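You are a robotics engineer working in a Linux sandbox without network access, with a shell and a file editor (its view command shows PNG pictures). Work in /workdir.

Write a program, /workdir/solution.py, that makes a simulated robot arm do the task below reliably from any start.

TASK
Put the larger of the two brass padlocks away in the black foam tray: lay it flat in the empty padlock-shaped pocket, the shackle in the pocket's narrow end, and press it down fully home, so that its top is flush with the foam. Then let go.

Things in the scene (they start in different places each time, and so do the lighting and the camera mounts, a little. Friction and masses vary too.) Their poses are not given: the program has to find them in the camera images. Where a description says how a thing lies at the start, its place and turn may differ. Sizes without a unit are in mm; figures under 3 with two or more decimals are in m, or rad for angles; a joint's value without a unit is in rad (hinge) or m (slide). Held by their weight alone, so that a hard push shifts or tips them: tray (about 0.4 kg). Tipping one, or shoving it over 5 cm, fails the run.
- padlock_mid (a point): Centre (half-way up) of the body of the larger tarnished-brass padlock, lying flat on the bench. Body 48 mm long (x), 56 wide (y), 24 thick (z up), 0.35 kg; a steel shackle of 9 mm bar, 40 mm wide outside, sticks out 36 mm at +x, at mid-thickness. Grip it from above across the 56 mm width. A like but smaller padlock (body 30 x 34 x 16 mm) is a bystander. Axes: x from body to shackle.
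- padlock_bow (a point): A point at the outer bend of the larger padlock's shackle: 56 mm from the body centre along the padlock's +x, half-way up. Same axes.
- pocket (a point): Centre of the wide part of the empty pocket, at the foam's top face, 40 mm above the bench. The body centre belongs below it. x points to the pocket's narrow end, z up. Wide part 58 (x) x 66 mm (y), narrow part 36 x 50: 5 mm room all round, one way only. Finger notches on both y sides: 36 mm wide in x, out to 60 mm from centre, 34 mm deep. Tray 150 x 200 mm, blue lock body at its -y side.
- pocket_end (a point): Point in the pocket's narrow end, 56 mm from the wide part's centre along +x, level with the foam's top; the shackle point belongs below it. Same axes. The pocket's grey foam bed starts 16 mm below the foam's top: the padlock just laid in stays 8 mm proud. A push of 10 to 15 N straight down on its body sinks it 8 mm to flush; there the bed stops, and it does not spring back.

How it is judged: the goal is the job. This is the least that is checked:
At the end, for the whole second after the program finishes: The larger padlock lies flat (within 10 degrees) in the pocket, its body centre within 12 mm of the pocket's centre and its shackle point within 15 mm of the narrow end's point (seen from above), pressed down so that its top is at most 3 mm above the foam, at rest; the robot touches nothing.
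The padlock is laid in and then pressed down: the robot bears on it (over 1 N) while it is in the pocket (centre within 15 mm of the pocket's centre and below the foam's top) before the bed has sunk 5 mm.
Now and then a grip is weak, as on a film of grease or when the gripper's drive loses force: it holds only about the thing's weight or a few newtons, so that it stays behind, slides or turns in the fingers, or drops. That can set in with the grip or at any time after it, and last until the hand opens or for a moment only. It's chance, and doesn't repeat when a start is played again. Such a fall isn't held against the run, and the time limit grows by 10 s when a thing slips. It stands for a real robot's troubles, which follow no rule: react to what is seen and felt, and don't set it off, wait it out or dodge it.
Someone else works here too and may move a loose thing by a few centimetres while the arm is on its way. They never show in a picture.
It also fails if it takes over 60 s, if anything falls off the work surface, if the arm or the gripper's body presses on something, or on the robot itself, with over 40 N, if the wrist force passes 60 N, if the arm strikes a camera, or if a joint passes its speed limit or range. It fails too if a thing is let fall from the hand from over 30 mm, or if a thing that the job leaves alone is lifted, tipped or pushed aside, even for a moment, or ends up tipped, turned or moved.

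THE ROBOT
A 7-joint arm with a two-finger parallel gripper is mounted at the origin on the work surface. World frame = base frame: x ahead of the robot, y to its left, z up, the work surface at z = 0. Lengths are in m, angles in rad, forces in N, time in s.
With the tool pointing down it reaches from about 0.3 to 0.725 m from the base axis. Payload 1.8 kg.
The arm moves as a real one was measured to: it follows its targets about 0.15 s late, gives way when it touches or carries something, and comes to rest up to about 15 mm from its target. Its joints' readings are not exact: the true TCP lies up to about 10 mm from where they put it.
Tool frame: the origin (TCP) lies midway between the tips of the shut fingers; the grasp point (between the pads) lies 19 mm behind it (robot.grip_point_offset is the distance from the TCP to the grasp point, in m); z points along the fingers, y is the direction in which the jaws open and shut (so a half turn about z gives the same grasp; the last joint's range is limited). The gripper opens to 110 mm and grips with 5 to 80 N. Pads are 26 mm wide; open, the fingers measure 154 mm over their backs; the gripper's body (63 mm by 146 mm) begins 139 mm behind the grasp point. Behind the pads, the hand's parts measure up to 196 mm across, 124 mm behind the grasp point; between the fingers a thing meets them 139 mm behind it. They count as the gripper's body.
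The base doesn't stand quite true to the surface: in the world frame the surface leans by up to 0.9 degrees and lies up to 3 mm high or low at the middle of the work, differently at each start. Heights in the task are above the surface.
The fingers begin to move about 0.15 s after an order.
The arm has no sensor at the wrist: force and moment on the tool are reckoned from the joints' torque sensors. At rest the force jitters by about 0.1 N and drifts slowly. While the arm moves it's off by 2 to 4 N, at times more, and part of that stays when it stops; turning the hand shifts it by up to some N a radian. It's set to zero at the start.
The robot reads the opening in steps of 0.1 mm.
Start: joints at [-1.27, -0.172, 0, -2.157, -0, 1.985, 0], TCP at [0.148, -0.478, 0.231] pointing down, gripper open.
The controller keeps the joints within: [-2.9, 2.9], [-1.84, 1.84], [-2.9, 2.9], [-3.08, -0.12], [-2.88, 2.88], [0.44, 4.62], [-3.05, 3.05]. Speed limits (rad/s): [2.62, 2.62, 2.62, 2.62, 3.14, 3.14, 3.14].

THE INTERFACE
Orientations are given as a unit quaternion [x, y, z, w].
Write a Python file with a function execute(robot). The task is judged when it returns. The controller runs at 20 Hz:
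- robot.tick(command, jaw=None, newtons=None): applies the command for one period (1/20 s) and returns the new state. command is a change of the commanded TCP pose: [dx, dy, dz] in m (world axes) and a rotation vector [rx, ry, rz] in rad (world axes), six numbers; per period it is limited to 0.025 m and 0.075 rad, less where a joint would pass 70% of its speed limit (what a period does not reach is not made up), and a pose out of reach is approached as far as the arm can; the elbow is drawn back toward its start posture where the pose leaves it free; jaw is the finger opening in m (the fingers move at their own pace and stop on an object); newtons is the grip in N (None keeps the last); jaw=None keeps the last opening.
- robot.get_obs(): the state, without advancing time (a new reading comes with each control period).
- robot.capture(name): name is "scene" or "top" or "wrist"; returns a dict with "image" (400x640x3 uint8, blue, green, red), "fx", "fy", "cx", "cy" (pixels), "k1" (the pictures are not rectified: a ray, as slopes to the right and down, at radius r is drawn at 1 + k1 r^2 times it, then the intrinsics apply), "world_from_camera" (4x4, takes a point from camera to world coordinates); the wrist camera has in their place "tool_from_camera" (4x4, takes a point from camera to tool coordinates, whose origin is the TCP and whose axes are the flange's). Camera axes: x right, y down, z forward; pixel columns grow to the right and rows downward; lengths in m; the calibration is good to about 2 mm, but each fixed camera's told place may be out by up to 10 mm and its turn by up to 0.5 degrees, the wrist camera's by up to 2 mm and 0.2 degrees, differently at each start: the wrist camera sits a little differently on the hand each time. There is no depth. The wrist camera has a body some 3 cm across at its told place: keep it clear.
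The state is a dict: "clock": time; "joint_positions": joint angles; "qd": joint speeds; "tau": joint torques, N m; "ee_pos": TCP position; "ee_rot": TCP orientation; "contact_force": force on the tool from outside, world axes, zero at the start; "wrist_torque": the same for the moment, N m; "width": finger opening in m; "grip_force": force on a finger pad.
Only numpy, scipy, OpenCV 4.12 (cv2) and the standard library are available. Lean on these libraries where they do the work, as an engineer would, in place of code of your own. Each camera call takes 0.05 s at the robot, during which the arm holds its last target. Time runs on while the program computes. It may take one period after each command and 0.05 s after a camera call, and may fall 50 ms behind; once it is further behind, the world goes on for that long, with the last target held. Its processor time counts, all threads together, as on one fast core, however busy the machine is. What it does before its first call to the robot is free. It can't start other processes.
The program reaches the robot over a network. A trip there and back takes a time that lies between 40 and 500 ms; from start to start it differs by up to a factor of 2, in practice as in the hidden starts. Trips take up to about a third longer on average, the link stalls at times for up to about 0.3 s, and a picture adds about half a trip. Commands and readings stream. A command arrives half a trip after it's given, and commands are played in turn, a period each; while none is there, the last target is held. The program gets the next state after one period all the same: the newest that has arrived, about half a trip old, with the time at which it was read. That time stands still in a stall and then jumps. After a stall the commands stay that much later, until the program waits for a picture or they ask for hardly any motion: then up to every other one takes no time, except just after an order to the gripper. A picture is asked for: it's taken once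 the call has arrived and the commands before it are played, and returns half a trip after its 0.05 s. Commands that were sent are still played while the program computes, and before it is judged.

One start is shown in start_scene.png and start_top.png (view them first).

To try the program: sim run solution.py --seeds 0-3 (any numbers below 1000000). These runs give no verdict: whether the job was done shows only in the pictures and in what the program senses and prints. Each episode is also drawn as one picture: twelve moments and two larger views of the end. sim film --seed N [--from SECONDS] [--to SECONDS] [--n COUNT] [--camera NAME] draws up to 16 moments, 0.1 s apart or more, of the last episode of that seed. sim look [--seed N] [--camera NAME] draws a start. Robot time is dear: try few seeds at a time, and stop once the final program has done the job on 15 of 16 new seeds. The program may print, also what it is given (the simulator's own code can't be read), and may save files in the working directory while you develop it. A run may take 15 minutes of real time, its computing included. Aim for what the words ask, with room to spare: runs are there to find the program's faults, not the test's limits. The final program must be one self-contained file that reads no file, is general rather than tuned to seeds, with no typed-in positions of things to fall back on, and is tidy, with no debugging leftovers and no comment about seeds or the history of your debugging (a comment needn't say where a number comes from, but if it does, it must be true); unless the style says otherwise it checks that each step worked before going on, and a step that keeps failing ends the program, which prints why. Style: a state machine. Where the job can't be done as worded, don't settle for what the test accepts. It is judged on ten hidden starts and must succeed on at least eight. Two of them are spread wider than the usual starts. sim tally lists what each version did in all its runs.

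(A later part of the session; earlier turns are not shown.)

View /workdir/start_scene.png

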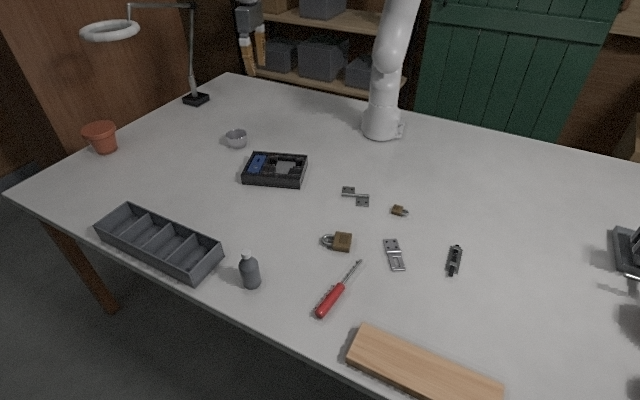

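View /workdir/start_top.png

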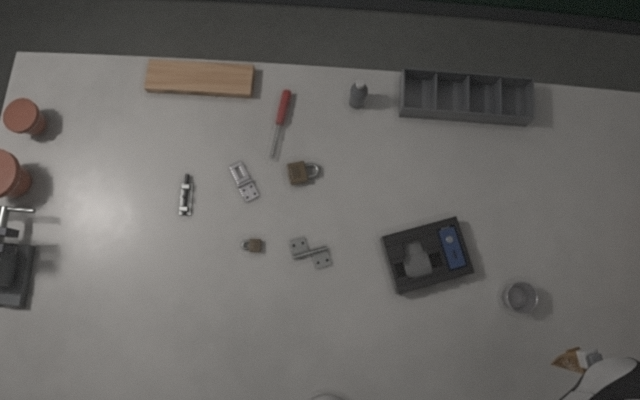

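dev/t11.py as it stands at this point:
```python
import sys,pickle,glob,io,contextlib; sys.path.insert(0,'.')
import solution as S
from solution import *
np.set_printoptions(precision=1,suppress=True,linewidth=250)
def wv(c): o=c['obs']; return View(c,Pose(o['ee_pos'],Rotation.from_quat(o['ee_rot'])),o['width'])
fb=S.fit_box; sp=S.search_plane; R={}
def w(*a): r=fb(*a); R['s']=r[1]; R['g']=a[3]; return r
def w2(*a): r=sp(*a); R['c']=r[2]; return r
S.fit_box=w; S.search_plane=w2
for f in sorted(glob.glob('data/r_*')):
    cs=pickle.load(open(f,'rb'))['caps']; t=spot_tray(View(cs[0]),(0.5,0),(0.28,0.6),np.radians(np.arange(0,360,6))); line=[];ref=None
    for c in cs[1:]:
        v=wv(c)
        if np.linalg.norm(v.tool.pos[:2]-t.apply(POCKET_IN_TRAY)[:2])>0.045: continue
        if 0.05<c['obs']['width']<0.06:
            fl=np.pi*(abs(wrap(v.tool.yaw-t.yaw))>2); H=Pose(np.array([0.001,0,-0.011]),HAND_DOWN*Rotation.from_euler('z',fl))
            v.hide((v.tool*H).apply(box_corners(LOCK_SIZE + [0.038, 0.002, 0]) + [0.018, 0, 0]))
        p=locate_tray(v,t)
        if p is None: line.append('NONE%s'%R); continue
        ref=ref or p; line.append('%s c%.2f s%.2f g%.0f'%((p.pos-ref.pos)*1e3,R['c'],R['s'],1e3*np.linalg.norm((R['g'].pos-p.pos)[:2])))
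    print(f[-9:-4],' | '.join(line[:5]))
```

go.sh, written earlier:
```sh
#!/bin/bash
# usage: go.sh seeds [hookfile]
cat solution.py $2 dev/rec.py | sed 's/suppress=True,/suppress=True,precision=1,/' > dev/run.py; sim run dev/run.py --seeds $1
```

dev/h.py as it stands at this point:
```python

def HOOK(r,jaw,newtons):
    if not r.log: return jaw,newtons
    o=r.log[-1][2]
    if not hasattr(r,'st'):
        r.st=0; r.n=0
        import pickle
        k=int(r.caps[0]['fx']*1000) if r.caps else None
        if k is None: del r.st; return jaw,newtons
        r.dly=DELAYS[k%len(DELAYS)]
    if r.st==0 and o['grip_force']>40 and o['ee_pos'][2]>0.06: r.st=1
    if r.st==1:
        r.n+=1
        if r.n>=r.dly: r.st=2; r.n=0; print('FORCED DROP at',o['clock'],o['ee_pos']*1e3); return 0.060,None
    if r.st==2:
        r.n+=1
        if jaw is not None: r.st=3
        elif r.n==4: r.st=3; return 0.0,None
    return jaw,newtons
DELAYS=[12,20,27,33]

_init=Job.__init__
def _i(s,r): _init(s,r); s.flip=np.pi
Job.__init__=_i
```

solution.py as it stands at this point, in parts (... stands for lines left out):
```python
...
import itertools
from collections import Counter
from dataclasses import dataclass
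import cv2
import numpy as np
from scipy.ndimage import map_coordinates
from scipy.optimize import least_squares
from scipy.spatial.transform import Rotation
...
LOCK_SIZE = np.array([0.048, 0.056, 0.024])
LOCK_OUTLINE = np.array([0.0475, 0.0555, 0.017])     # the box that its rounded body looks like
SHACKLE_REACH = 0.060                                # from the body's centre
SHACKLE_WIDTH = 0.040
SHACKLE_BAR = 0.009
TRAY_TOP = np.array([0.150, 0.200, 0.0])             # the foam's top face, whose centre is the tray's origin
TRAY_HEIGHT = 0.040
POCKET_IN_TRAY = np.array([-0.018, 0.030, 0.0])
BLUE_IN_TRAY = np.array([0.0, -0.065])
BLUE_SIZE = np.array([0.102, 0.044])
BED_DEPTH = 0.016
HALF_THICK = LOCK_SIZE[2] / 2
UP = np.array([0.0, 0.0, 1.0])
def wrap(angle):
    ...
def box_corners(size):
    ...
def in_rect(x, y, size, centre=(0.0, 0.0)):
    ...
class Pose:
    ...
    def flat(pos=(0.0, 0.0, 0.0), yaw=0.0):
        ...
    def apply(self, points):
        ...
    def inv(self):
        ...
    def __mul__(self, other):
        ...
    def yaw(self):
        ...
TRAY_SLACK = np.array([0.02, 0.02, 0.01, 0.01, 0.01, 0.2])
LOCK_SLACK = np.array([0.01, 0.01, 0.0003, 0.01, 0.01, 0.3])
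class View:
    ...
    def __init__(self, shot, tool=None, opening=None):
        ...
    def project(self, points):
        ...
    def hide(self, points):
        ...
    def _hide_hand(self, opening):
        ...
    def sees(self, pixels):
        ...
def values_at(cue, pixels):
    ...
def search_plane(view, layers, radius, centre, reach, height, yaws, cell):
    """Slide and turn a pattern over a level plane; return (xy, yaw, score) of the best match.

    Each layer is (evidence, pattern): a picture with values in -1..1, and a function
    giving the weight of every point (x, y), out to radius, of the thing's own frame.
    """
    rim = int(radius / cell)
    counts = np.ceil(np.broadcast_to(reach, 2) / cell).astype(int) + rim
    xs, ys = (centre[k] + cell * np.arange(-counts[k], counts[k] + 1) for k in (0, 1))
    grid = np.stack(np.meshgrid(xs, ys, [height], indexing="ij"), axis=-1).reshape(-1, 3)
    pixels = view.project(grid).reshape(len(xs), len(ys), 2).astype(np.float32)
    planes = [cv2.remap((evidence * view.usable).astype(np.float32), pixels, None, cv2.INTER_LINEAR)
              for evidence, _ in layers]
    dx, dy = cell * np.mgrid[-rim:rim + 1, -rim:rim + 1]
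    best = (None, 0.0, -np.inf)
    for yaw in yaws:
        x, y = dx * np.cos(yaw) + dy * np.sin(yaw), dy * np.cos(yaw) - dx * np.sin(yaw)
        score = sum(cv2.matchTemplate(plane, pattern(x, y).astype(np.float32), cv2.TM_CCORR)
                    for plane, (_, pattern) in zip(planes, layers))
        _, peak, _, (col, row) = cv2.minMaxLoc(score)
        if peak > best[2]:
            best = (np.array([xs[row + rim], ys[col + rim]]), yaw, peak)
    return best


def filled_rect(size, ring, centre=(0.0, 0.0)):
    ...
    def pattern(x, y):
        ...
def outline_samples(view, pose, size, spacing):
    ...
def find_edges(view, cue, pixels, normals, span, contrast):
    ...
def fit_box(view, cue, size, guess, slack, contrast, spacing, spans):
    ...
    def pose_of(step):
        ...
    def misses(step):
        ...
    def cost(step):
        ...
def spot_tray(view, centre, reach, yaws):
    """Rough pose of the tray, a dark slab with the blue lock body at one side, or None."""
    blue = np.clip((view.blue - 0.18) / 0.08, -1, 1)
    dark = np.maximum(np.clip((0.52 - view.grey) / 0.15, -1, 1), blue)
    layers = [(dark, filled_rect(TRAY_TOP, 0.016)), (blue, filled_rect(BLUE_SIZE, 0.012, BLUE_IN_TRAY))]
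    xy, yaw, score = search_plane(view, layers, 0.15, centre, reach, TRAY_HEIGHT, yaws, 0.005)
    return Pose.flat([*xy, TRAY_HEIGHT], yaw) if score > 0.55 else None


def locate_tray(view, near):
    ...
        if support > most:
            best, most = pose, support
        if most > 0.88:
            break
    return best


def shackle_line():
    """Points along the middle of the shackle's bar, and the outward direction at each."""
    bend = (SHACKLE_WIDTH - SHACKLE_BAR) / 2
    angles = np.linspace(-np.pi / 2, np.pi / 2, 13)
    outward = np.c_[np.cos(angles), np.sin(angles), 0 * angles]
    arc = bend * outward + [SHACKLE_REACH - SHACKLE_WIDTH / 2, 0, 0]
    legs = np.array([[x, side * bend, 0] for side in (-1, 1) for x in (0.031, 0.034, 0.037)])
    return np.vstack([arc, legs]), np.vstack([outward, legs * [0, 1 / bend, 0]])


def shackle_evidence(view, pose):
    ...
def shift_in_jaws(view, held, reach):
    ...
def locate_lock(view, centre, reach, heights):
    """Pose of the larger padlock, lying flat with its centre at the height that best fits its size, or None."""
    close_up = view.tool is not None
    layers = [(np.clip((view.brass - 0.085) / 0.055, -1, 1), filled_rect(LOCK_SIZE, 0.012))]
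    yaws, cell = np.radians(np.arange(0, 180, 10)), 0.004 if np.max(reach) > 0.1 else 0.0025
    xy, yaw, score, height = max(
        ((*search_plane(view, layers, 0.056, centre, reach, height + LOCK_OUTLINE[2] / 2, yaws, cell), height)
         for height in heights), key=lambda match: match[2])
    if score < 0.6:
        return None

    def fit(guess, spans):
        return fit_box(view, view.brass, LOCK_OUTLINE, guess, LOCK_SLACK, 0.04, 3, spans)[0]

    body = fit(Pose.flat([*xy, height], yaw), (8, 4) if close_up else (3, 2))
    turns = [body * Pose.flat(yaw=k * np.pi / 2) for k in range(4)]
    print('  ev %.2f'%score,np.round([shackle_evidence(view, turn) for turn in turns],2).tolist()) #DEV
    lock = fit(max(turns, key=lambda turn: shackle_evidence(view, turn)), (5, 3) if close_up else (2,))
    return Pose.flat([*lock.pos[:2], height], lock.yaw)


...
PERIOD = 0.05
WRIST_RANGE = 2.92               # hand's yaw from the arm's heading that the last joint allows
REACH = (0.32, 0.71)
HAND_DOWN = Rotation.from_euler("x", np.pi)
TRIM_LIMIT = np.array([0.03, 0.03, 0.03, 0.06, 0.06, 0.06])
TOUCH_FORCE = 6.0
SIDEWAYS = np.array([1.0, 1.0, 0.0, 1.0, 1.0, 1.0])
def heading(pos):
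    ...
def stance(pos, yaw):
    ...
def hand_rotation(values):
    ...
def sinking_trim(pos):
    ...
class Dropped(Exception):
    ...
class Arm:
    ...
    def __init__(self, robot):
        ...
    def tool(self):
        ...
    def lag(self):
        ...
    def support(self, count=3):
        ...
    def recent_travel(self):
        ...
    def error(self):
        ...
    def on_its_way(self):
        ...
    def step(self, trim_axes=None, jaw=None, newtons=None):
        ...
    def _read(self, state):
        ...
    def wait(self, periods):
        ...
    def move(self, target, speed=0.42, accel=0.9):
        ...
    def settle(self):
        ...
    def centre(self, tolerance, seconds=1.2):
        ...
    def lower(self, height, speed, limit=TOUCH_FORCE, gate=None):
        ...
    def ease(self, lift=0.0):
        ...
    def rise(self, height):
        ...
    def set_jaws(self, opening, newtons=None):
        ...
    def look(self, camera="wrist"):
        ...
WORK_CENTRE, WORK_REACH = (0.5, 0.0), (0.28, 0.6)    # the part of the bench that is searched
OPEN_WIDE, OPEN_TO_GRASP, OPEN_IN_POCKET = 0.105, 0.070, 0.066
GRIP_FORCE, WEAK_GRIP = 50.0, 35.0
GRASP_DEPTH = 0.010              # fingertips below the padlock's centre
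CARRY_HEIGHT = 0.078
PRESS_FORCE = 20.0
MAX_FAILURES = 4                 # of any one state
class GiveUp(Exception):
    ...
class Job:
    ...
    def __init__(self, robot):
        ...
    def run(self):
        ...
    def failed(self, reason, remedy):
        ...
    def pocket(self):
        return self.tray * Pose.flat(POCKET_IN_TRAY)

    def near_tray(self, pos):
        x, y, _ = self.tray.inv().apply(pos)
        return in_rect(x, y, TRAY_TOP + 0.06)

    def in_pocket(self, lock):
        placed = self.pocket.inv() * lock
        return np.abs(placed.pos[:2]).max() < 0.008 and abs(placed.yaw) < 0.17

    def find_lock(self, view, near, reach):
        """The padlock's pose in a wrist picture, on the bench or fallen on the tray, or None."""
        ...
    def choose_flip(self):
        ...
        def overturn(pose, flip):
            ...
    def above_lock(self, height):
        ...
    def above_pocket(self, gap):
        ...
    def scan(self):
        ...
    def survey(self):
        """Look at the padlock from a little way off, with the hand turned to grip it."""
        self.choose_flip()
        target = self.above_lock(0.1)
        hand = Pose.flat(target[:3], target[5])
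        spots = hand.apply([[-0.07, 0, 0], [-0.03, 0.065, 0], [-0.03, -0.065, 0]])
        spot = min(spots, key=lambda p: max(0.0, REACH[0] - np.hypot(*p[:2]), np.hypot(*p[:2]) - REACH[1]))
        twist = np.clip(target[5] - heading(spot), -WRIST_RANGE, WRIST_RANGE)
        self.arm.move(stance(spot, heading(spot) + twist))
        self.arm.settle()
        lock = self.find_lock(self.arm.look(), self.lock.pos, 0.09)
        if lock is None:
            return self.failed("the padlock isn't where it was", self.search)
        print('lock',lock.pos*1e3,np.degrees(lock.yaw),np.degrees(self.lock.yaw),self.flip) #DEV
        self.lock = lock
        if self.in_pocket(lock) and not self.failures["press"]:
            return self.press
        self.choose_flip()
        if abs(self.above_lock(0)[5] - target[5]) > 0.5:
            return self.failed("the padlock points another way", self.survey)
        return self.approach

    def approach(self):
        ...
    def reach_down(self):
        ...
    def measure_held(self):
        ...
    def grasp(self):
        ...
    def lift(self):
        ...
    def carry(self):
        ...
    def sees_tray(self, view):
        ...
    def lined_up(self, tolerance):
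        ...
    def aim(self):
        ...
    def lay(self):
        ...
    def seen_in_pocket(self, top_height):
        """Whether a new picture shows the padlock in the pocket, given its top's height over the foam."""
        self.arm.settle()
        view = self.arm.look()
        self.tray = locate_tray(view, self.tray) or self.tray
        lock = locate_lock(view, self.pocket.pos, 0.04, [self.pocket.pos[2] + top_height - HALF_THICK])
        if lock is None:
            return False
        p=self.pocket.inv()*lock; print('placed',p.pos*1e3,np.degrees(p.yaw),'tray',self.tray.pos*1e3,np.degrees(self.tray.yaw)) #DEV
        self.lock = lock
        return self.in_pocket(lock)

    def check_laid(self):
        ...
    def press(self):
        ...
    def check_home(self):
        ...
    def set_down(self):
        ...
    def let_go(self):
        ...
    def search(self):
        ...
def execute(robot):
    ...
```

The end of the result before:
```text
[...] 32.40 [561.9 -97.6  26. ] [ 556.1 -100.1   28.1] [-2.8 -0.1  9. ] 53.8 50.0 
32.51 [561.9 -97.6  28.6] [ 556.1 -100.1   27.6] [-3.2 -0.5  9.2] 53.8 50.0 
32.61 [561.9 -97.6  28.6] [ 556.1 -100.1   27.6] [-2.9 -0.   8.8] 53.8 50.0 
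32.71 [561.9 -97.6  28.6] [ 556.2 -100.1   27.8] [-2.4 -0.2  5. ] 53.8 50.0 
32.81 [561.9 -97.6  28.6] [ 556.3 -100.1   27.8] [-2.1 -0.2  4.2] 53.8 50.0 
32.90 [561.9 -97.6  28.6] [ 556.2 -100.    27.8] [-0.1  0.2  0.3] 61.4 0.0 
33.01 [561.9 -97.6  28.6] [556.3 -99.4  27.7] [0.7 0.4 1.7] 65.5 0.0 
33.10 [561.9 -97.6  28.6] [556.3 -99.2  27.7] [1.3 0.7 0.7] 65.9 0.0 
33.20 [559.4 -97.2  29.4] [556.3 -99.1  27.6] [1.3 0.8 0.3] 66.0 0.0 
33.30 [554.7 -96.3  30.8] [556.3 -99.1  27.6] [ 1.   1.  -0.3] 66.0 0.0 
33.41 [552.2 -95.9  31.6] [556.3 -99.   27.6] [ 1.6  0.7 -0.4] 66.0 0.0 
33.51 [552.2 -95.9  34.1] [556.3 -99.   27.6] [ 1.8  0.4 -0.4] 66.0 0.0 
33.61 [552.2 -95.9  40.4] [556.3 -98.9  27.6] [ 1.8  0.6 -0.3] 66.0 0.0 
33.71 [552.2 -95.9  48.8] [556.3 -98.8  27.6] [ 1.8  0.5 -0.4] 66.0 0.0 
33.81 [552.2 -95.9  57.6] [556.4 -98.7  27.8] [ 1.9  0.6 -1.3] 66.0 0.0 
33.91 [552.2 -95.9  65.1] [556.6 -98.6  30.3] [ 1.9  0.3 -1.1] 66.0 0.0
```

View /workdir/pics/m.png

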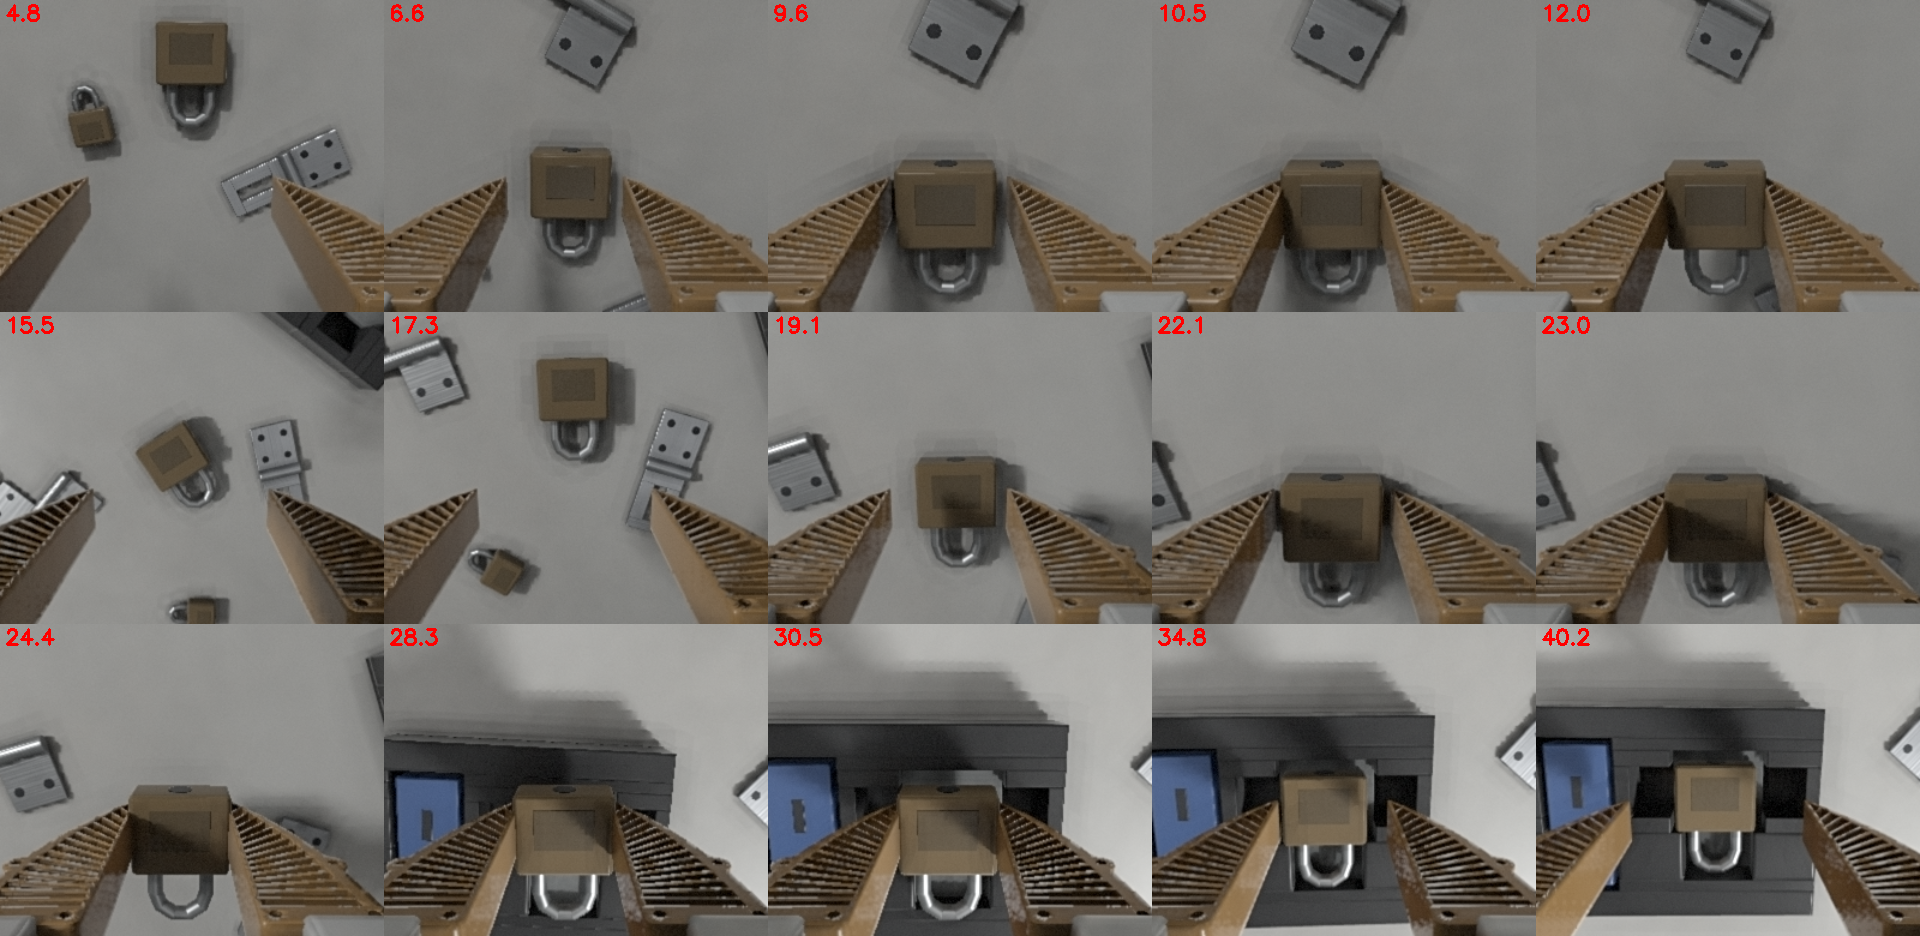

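```bash
cd /workdir; python3 - <<'E'
s=open('solution.py').read()
def rep(a,b,n=1):
    global s
    assert s.count(a)==n,(s.count(a),a); s=s.replace(a,b)
def between(a,b,new):
    global s
    i=s.index(a); j=s.index(b,i); s=s[:i]+new+s[j:]
rep("cv2.remap((evidence * view.usable).astype(np.float32), pixels, None, cv2.INTER_LINEAR)\n              for evidence, _ in layers]","cv2.remap(evidence.astype(np.float32), pixels, None, cv2.INTER_LINEAR) for evidence, _ in layers]")
rep("np.clip((view.brass - 0.085) / 0.055, -1, 1), filled","np.clip((view.brass - 0.085) / 0.055, -1, 1) * view.usable, filled")
between("    layers = [(dark, filled_rect(TRAY_TOP","def shackle_line",'''    slab, patch = filled_rect(TRAY_TOP, 0.016), filled_rect(BLUE_SIZE, 0.012, BLUE_IN_TRAY)
    # What the hand hides earns some credit, or the match would slide out from under the hand.
    layers = [(dark * view.usable, slab), (blue * view.usable, patch),
              (0.6 * (1 - view.usable), lambda x, y: np.abs(slab(x, y)) + np.abs(patch(x, y)))]
    xy, yaw, score = search_plane(view, layers, 0.15, centre, reach, TRAY_HEIGHT, yaws, 0.005)
    return Pose.flat([*xy, TRAY_HEIGHT], yaw) if score > 0.7 else None


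def fit_tray(view, guess):
    """Fit the top face's outline. What is darker than the foam counts as foam, so its gaps make no edges."""
    pixels = view.project(guess.apply([(x, y, 0) for x in (-0.056, 0.056) for y in np.linspace(-0.085, 0.085, 12)]))
    seen = view.sees(pixels)
    if not seen.any():
        return guess, 0.0
    foam = np.percentile(values_at(view.grey, pixels[seen]), 35)
    cue = -np.log(np.maximum(view.grey, 0.9 * foam) + 0.1)
    return fit_box(view, cue, TRAY_TOP, guess, TRAY_SLACK, 0.08, 6, (16, 10, 6, 3))


def locate_tray(view, near):
    """Pose of the tray in a wrist picture, or None. A poor fit is tried again from other guesses."""
    rough = spot_tray(view, near.pos, 0.08, near.yaw + np.radians(np.arange(-21, 22, 3)))
    if rough is None:
        return None
    best, most = None, 0.72
    for guess in (rough, near, rough * Pose.flat([0.02, 0, 0]), rough * Pose.flat([-0.02, 0, 0])):
        pose, support = fit_tray(view, guess)
        if support > most:
            best, most = pose, support
        if most > 0.88:
            break
    return best


''')
rep("def in_pocket(self, lock):","def in_pocket(self, lock, tolerance):")
rep(".max() < 0.008",".max() < tolerance")
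rep("self.in_pocket(lock) and","self.in_pocket(lock, 0.007) and")
rep("return self.in_pocket(lock)","return self.in_pocket(lock, 0.010)")
open('solution.py','w').write(s)
E
cat > dev/t11.py <<'E'
import sys,pickle,glob,time; sys.path.insert(0,'.')
import solution as S
from solution import *
np.set_printoptions(precision=1,suppress=True,linewidth=250)
def wv(c): o=c['obs']; return View(c,Pose(o['ee_pos'],Rotation.from_quat(o['ee_rot'])),o['width'])
fb=S.fit_box; sp=S.search_plane; R={}; rng=np.random.default_rng(0)
def w(*a): r=fb(*a); R['s']=r[1]; R['n']+=1; return r
def w2(*a): r=sp(*a); R['c']=r[2]; R['g']=r[0]; return r
S.fit_box=w; S.search_plane=w2; T=[]
for f in sorted(glob.glob('data/r_*')):
    cs=pickle.load(open(f,'rb'))['caps']; t=spot_tray(View(cs[0]),(0.5,0),(0.28,0.6),np.radians(np.arange(0,360,6))); rows=[]; c0=R['c']
    for c in cs[1:]:
        v=wv(c)
        if np.linalg.norm(v.tool.pos[:2]-t.apply(POCKET_IN_TRAY)[:2])>0.045: continue
        if 0.05<c['obs']['width']<0.06:
            fl=np.pi*(abs(wrap(v.tool.yaw-t.yaw))>2); H=Pose(np.array([0.001,0,-0.011]),HAND_DOWN*Rotation.from_euler('z',fl))
            v.hide((v.tool*H).apply(box_corners(LOCK_SIZE + [0.038, 0.002, 0]) + [0.018, 0, 0]))
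        for k in range(3):
            R['n']=0; t0=time.process_time(); p=locate_tray(v,t*Pose.flat([*rng.uniform(-.04,.04,2),0],rng.uniform(-.15,.15))); T.append(time.process_time()-t0)
            if p is None: print('NONE',f,c['obs']['clock']); continue
            rows.append([*p.pos*1e3,R['c']*100,R['s']*100,R['n'],1e3*np.linalg.norm(R['g']-p.pos[:2])])
    r=np.array(rows); print(f[-9:-4],'top %.2f'%c0,len(r),'ptp',np.ptp(r[:,:3],axis=0),'min c,s',r[:,3:5].min(0),'max n,g',r[:,5:].max(0))
print(np.mean(T),np.max(T))
E
python3 dev/t11.py
```

```text
23360 top 1.48 15 ptp [9.8 2.6 0.5] min c,s [138.6 100. ] max n,g [1.  5.3]
23403 top 1.33 15 ptp [9.5 4.7 0.9] min c,s [140.8  93.7] max n,g [1.  5.8]
23657 top 1.24 15 ptp [13.2  4.4  0.4] min c,s [149.   97.2] max n,g [1.  3.1]
60802 top 1.28 12 ptp [1.3 1.4 0.5] min c,s [144.6  99. ] max n,g [1.  2.9]
63228 top 1.32 15 ptp [0.8 1.8 1. ] min c,s [147.1  91.5] max n,g [1.  3.5]
87622 top 1.25 12 ptp [1.8 2.3 0.9] min c,s [144.5  99.1] max n,g [1.  4.4]
88181 top 1.37 12 ptp [0.9 1.  1. ] min c,s [148. 100.] max n,g [1.  5.2]
90144 top 1.39 18 ptp [1.3 1.  1.2] min c,s [154.7  92.6] max n,g [1.  5.8]
91412 top 1.25 12 ptp [0.4 1.2 0.3] min c,s [149.4 100. ] max n,g [1.  3.5]
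91683 top 1.25 12 ptp [0.4 1.2 0.3] min c,s [148.4 100. ] max n,g [1.  3.6]
08657 top 1.39 12 ptp [2.4 2.1 1.3] min c,s [154.6  93.3] max n,g [1.  4.9]
08984 top 1.37 12 ptp [1.7 1.1 0.6] min c,s [148.5  98.2] max n,g [1.  3.6]
09117 top 1.25 12 ptp [0.5 0.6 0.3] min c,s [143.3 100. ] max n,g [1. 4.]
10967 top 1.18 12 ptp [1.  1.2 0.5] min c,s [144.3 100. ] max n,g [1.  4.8]
22635 top 1.38 9 ptp [0.7 2.1 0.9] min c,s [143.7  96.8] max n,g [1.  3.8]
22780 top 1.21 9 ptp [0.4 2.3 0.5] min c,s [146.5  96.4] max n,g [1.  4.8]
23106 top 1.28 9 ptp [0.3 2.8 0.3] min c,s [134.9  96.9] max n,g [4.  7.1]
25097 top 1.26 27 ptp [ 2.1  1.8 10.2] min c,s [122.1  97.5] max n,g [ 4.  15.2]
25733 top 1.43 6 ptp [0.1 1.5 0.2] min c,s [150.2  93. ] max n,g [1.  5.2]
26158 top 1.33 12 ptp [1.9 2.3 1.6] min c,s [143.8  99.2] max n,g [1.  3.5]
45208 top 1.40 3 ptp [0. 0. 0.] min c,s [137.6  89.9] max n,g [1.  4.1]
46054 top 1.31 12 ptp [1.1 0.9 1. ] min c,s [143.6  98.2] max n,g [1. 3.]
46765 top 1.30 15 ptp [1.  0.5 0.5] min c,s [139.7  98. ] max n,g [1.  4.9]
47799 top 1.34 12 ptp [ 2.   3.6 15.8] min c,s [133.2  95.3] max n,g [ 3.  18.5]
70580 top 1.40 24 ptp [ 1.1  2.9 11. ] min c,s [126.8  89.9] max n,g [ 1.  13.2]
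70658 top 1.27 12 ptp [0.5 1.4 0.9] min c,s [144.5  93.4] max n,g [1.  5.5]
70684 top 1.31 12 ptp [1.6 1.  0.5] min c,s [136.6  99.1] max n,g [1.  5.1]
71599 top 1.34 15 ptp [0.8 0.7 1.4] min c,s [136.8  99. ] max n,g [ 1.  10.3]
0.05134260747382923 0.10982621499999823
```

```bash
cd /workdir; cat > dev/t14.py <<'E'
import sys,pickle,glob,time; sys.path.insert(0,'.')
import solution as S
from solution import *
np.set_printoptions(precision=1,suppress=True,linewidth=250)
def wv(c): o=c['obs']; return View(c,Pose(o['ee_pos'],Rotation.from_quat(o['ee_rot'])),o['width'])
rng=np.random.default_rng(0); out=[]
for f in ('921825097','921847799','921870580'):
    cs=pickle.load(open('data/r_%s.pkl'%f,'rb'))['caps']; t=spot_tray(View(cs[0]),(0.5,0),(0.28,0.6),np.radians(np.arange(0,360,6))); rows=[]
    for c in cs[1:]:
        v=wv(c)
        if np.linalg.norm(v.tool.pos[:2]-t.apply(POCKET_IN_TRAY)[:2])>0.045: continue
        if 0.05<c['obs']['width']<0.06:
            fl=np.pi*(abs(wrap(v.tool.yaw-t.yaw))>2); H=Pose(np.array([0.001,0,-0.011]),HAND_DOWN*Rotation.from_euler('z',fl))
            v.hide((v.tool*H).apply(box_corners(LOCK_SIZE + [0.038, 0.002, 0]) + [0.018, 0, 0]))
        for k in range(4): rows.append((locate_tray(v,t*Pose.flat([*rng.uniform(-.04,.04,2),0],rng.uniform(-.15,.15))),v,c))
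    m=np.median([p.pos[2] for p,v,c in rows if p])
    for p,v,c in rows:
        if p and abs(p.pos[2]-m)>0.004:
            print(f,c['obs']['clock'],p.pos*1e3,m); o=c['image'].copy()
            pts,n=outline_samples(v,p,TRAY_TOP,4)
            for q in v.project(p.apply(pts)): cv2.circle(o,tuple(q.round().astype(int)),0,(0,0,255),-1)
            out.append(o)
out=out[::2][:6]
while len(out)%3: out.append(out[0]*0)
cv2.imwrite('pics/m.png',np.vstack([np.hstack(out[i:i+3]) for i in range(0,len(out),3)]))
E
python3 dev/t14.py
```

View /workdir/pics/m.png

```text
921825097 29.7917 [ 591.8 -261.3   56.2] 0.04618914369595596
921825097 29.7917 [ 591.8 -261.3   56.2] 0.04618914369595596
921825097 29.7917 [ 591.8 -261.3   56.2] 0.04618914369595596
921825097 29.7917 [ 591.8 -261.3   56.1] 0.04618914369595596
921847799 38.3083 [ 474.4 -180.7   28.6] 0.043222651224548346
921847799 39.4833 [ 474.7 -181.2   27.7] 0.043222651224548346
921847799 39.4833 [ 474.6 -181.3   27.7] 0.043222651224548346
921870580 23.6167 [ 578.2 -124.4   56.7] 0.04660394030483246
921870580 23.6167 [ 578.2 -124.4   56.8] 0.04660394030483246
921870580 23.6167 [ 578.2 -124.4   56.8] 0.04660394030483246
921870580 23.6167 [ 578.2 -124.4   56.8] 0.04660394030483246
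```

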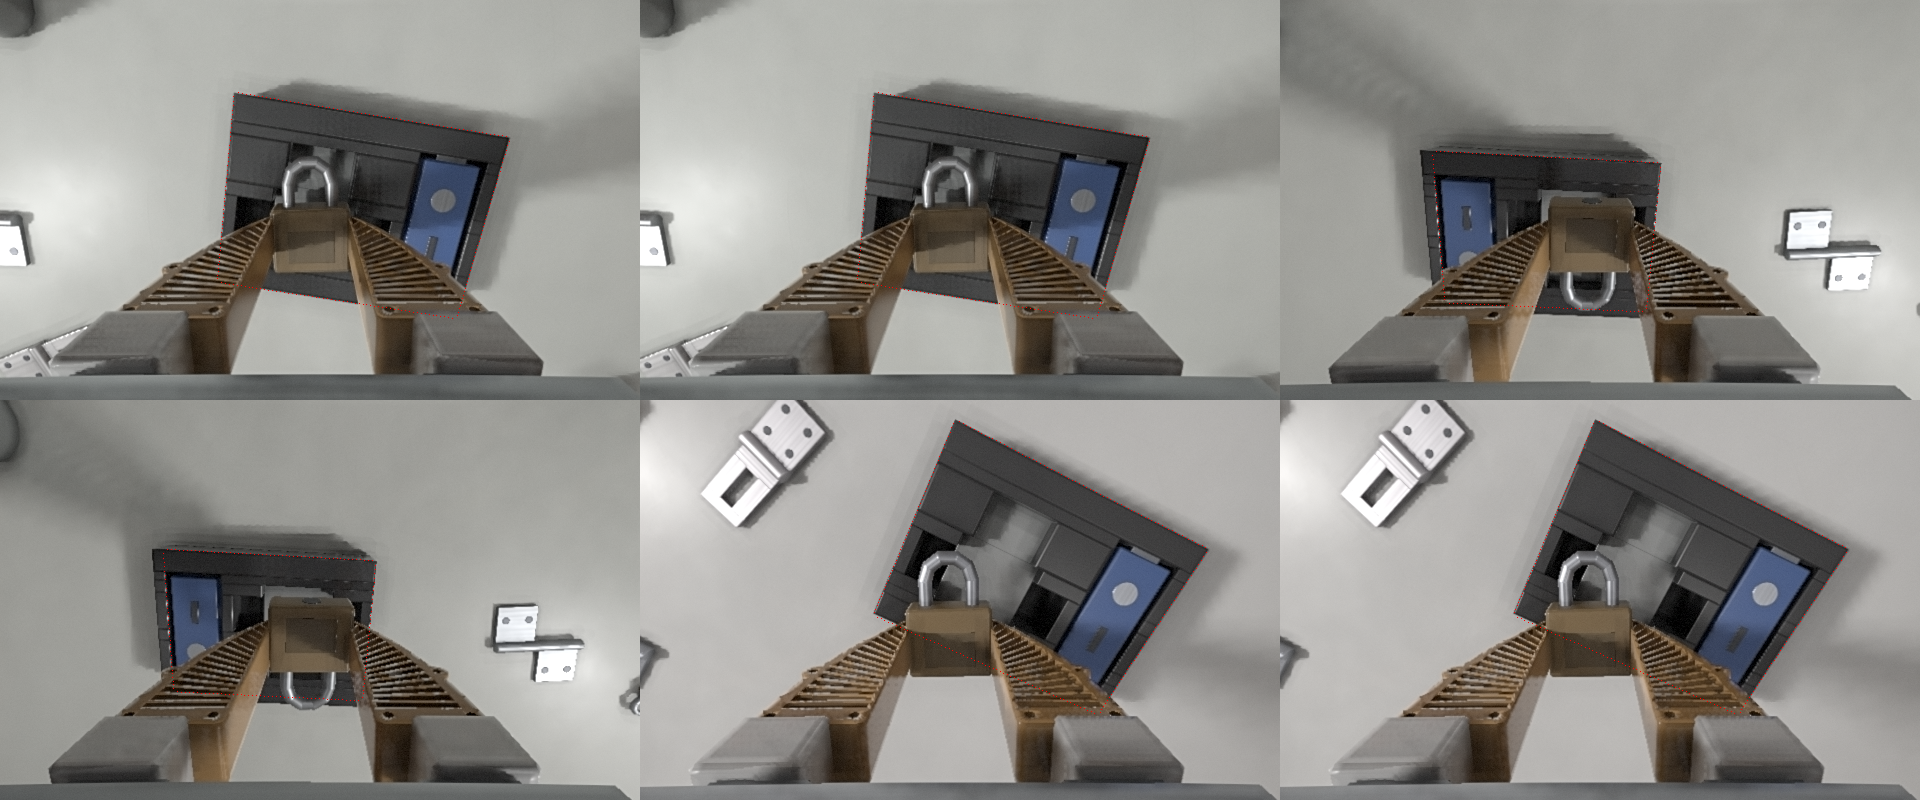

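```bash
cd /workdir; python3 - <<'E'
s=open('solution.py').read()
def rep(a,b,n=1):
    global s
    assert s.count(a)==n,(s.count(a),a); s=s.replace(a,b)
rep("""What is darker than the foam counts as foam, so its gaps make no edges.""","""Gaps, glints and the blue body count as foam, so that they make no edges.""")
rep("    cue = -np.log(np.maximum(view.grey, 0.9 * foam) + 0.1)\n","""    grey = cv2.morphologyEx(view.grey * (view.blue < 0.2), cv2.MORPH_OPEN, np.ones((7, 7)))
    cue = -np.log(np.maximum(grey, 0.9 * foam) + 0.1)
""")
open('solution.py','w').write(s)
E
python3 dev/t11.py | cut -c1-90 | tail -18
(cat dev/hook_drop.py; echo "DELAYS=[12,20,27,33]"; echo '
_init=Job.__init__
def _i(s,r): _init(s,r); s.flip=np.pi
Job.__init__=_i') > dev/h.py; dev/go.sh 26 dev/h.py | grep -v "low r\| ev " | tail -22; dev/go.sh 32-35 | grep -v "low r\| ev "
```

```text
08984 top 1.37 12 ptp [1.7 1.2 0.6] min c,s [148.5  98.2] max n,g [1.  3.6]
09117 top 1.25 12 ptp [0.5 0.6 0.3] min c,s [143.3 100. ] max n,g [1. 4.]
10967 top 1.18 12 ptp [1.  1.2 0.5] min c,s [144.3 100. ] max n,g [1.  4.8]
22635 top 1.38 9 ptp [0.7 2.1 0.9] min c,s [143.7  97.9] max n,g [1.  3.8]
22780 top 1.21 9 ptp [0.4 2.3 0.6] min c,s [146.5  96.4] max n,g [1.  4.8]
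23106 top 1.28 9 ptp [0.4 2.7 0.4] min c,s [134.9  97.9] max n,g [1.  7.1]
25097 top 1.26 27 ptp [ 2.1  1.8 10.2] min c,s [122.1  99.1] max n,g [ 1.  15.2]
25733 top 1.43 6 ptp [0.1 1.6 0.2] min c,s [150.2  93. ] max n,g [1.  5.2]
26158 top 1.33 12 ptp [1.9 2.3 1.6] min c,s [143.8  99.2] max n,g [1.  3.5]
45208 top 1.40 3 ptp [0. 0. 0.] min c,s [137.6  89.9] max n,g [1.  4.1]
46054 top 1.31 12 ptp [1.1 0.9 1. ] min c,s [143.6  99.1] max n,g [1. 3.]
46765 top 1.30 15 ptp [1.  0.5 0.5] min c,s [139.7  98. ] max n,g [1.  4.9]
47799 top 1.34 12 ptp [0.4 1.1 1.2] min c,s [133.2  89. ] max n,g [ 3.  15.9]
70580 top 1.40 24 ptp [ 1.1  2.8 11. ] min c,s [126.8  89.8] max n,g [ 1.  13.2]
70658 top 1.27 12 ptp [0.5 1.1 0.6] min c,s [144.5  94.3] max n,g [1.  5.5]
70684 top 1.31 12 ptp [1.5 1.1 0.4] min c,s [136.6  99.1] max n,g [1.  5.1]
71599 top 1.34 15 ptp [0.7 0.7 1.5] min c,s [136.8  94. ] max n,g [ 1.  10.3]
0.05103941978512398 0.08978674199999759
     22.9 s  grasp
    grasp [  2.    0.  -10.7] 0.82 0.054150000000000004 49.62658056305372
     23.8 s  lift
    held [-1. -1.  0.] 0.87 49.492626329592895
     25.2 s  carry
     28.7 s  aim
    held (array([ 0., -0.,  0.]), np.float32(0.89213246)) 49.491321475070436
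    tray [ 473.  -183.5   42.6] 10.043669730032683 [ 22.3 -13.3 -21. ]
    held (array([-0., -0.,  0.]), np.float32(0.8990993)) 49.49128830980044
    tray [ 472.9 -182.9   42. ] 10.004984697631015 [ 0.1  1.1 -1.8]
     31.4 s  lay
    lay 3.0960519494091647
     34.6 s  check_laid
    placed [ 5.1 -3.6 -4. ] -1.1140705277517906 tray [ 473.1 -183.4   41.7] 9.90956250937377
     35.2 s  press
             pushed with 20 N; fingertips -1.4 mm from the foam's top
     39.9 s  check_home
    placed [  8.1  -5.5 -12.1] -1.3191383963185321 tray [ 473.4 -183.8   41.7] 9.790127807608984
    The padlock lies flush in its pocket.
    /workdir/data/r_921894852.pkl
seed 26 drawn, picture: /workdir/pics/film_33_26.png
1 run
seed 32: ran (27.59 s, 0.25 s of it while the program computed)
  peaks (forces smoothed over 0.04 s; joint_speed as a share of its limit): {'wrist_N': 24.98, 'joint_speed': 0.35}
  printed:
      0.0 s  scan
      0.8 s  survey
    lock [447.6  38.9  12. ] 105.35456727175809 102.44647511194084 0.0
      5.0 s  approach
    lock [448.2  38.8  12. ] 106.01147559736464
      6.4 s  reach_down
    touch-est 2.831947349419807
    pre [  1.5   0.  -11. ] 0.92497146
      9.2 s  grasp
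    grasp [  2.5   0.  -11. ] 0.92 0.053808 50.05984381492154
     10.0 s  lift
    held [0.5 1.  0. ] 0.98 49.94954386881073
     11.4 s  carry
     14.0 s  aim
    held (array([-0., -0.,  0.]), np.float32(0.9284111)) 49.94950059041818
    tray [ 560.1 -154.9   45.2] -7.942817551724667 [ -0.5 -15.5 -20.7]
    held (array([-0., -0.,  0.]), np.float32(0.8956874)) 49.94951579178629
    tray [ 559.5 -154.9   45.3] -7.978290893246533 [-1.3 -0.  -0. ]
     16.9 s  lay
    lay -0.49477012909335955
     20.4 s  check_laid
    placed [ 0.9 -0.1 -4. ] -0.7633939418907376 tray [ 559.6 -155.    44.9] -7.897106911812585
     21.0 s  press
             pushed with 20 N; fingertips -1.5 mm from the foam's top
     25.5 s  check_home
    placed [  1.9  -0.1 -12. ] 0.30004284723999924 tray [ 559.7 -155.5   44.8] -7.869602708603323
    The padlock lies flush in its pocket.
    /workdir/data/r_921898263.pkl
seed 33: ran (27.47 s, 0.15 s of it while the program computed)
  peaks (forces smoothed over 0.04 s; joint_speed as a share of its limit): {'wrist_N': 28.34, 'joint_speed': 0.26}; upsets: ['padlock was moved 18 mm at 3.2 s']
  printed:
      0.0 s  scan
      0.8 s  survey
    lock [554.4 149.3  12. ] 16.326039583763848 15.210970321254154 0.0
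      4.6 s  approach
    lock [554.  146.5  12. ] 15.947933585186872
      6.4 s  reach_down
    touch-est 0.6432193651501814
    pre [ -1.    0.  -11.2] 0.8661884
      9.5 s  grasp
    grasp [ -1.5   0.  -11.2] 0.86 0.053808 50.02251249949268
     10.5 s  lift
    held [-0.5  1.   0. ] 0.97 49.94590095926924
     11.9 s  carry
     14.1 s  aim
    held (array([-0., -0.,  0.]), np.float32(0.89991415)) 49.945895781888794
    tray [ 568.5 -145.3   41.9] -11.015467413357248 [  4.2  -1.  -20.8]
    held (array([ 0., -0.,  0.]), np.float32(0.9319929)) 49.9458553715931
    tray [ 568.6 -144.4   41.5] -11.019844250826855 [ 0.4  1.4 -0.9]
     16.5 s  lay
    lay 0.5293779018607849
     20.0 s  check_laid
    placed [-1.5  0.  -4. ] 0.5523627461753101 tray [ 568.5 -145.    41.3] -11.025901887023961
     20.7 s  press
             pushed with 20 N; fingertips -0.6 mm from the foam's top
     25.3 s  check_home
    placed [  0.2  -0.9 -12. ] 1.0353266472634985 tray [ 568.4 -145.    41.3] -11.046036926884671
    The padlock lies flush in its pocket.
    /workdir/data/r_921898067.pkl
seed 34: ran (29.25 s, 0.39 s of it while the program computed)
  peaks (forces smoothed over 0.04 s; joint_speed as a share of its limit): {'wrist_N': 23.19, 'joint_speed': 0.23}
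  printed:
      0.0 s  scan
      0.9 s  survey
    lock [432.4 206.1  12. ] 68.51425170426414 68.98760952575138 0.0
      4.9 s  approach
    lock [432.7 206.7  12. ] 68.0398207175249
      6.8 s  reach_down
    touch-est 0.02824938081666048
    pre [ -0.5   0.  -11.2] 0.89833677
      9.9 s  grasp
    grasp [  0.    0.  -11.2] 0.89 0.053808 50.050990004201594
     10.9 s  lift
    held [0.  1.5 0. ] 0.99 49.93970749078812
     12.4 s  carry
     15.2 s  aim
    held (array([0., 0., 0.]), np.float32(0.87311333)) 49.939681537402976
    tray [ 383.3 -283.7   39.3] 7.4524153616130615 [  1.9  -1.6 -25.5]
    held (array([-0.,  0.,  0.]), np.float32(0.9044206)) 49.93975449716174
    tray [ 383.6 -282.7   39. ] 7.4659265984272 [ 0.   1.5 -0.9]
     17.9 s  lay
    lay 0.2502445172888612
     21.6 s  check_laid
    placed [-0.8 -3.3 -4. ] 0.19262992285192518 tray [ 383.5 -282.9   39.1] 7.422486729242682
     22.5 s  press
             pushed with 21 N; fingertips -0.6 mm from the foam's top
     26.9 s  check_home
    placed [  2.1  -6.5 -12.1] 0.421315575723433 tray [ 383.5 -283.    38.9] 7.355535537405648
    The padlock lies flush in its pocket.
    /workdir/data/r_921897899.pkl
seed 35: ran (31.41 s, 0.28 s of it while the program computed)
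  peaks (forces smoothed over 0.04 s; joint_speed as a share of its limit): {'wrist_N': 27.65, 'joint_speed': 0.43}; upsets: ['padlock was moved 22 mm at 4.0 s']
  printed:
      0.0 s  scan
      0.9 s  survey
    lock [551.8 243.2  12. ] -91.83624846009211 -90.67738065459469 0.0
      6.3 s  approach
    lock [550. 244.  12.] -91.84386476206967
      8.3 s  reach_down
    touch-est 4.347682948724847
    pre [  0.5   0.  -11.2] 0.8867264
     11.4 s  grasp
    grasp [  1.    0.  -11.1] 0.84 0.053808 50.091450599625205
     12.4 s  lift
    held [-0.5  0.   0. ] 0.95 49.96725961084536
     13.9 s  carry
     17.8 s  aim
    held (array([0., 0., 0.]), np.float32(0.91122)) 49.96738551263462
    tray [ 399.4 -277.5   39.5] 21.018671409332 [  3.3  -5.5 -24.6]
    held (array([0., 0., 0.]), np.float32(0.8474865)) 49.96738150824655
    tray [ 400.  -276.3   39.2] 20.95988839670909 [ 0.6  1.8 -1.1]
     20.2 s  lay
    lay 2.223349147412703
     23.6 s  check_laid
    placed [-0.  -2.7 -4. ] -0.31636484764486306 tray [ 399.7 -276.5   39.2] 20.968463812573535
     24.5 s  press
             pushed with 21 N; fingertips +0.8 mm from the foam's top
     29.1 s  check_home
    placed [  1.5  -4.  -12. ] -0.2080491063981845 tray [ 402.9 -279.1   39.1] 21.03138447031335
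    The padlock lies flush in its pocket.
    /workdir/data/r_921898282.pkl
seed 32 drawn, picture: /workdir/pics/film_37_32.png
seed 33 drawn, picture: /workdir/pics/film_37_33.png
seed 34 drawn, picture: /workdir/pics/film_37_34.png
seed 35 drawn, picture: /workdir/pics/film_37_35.png
4 run
```

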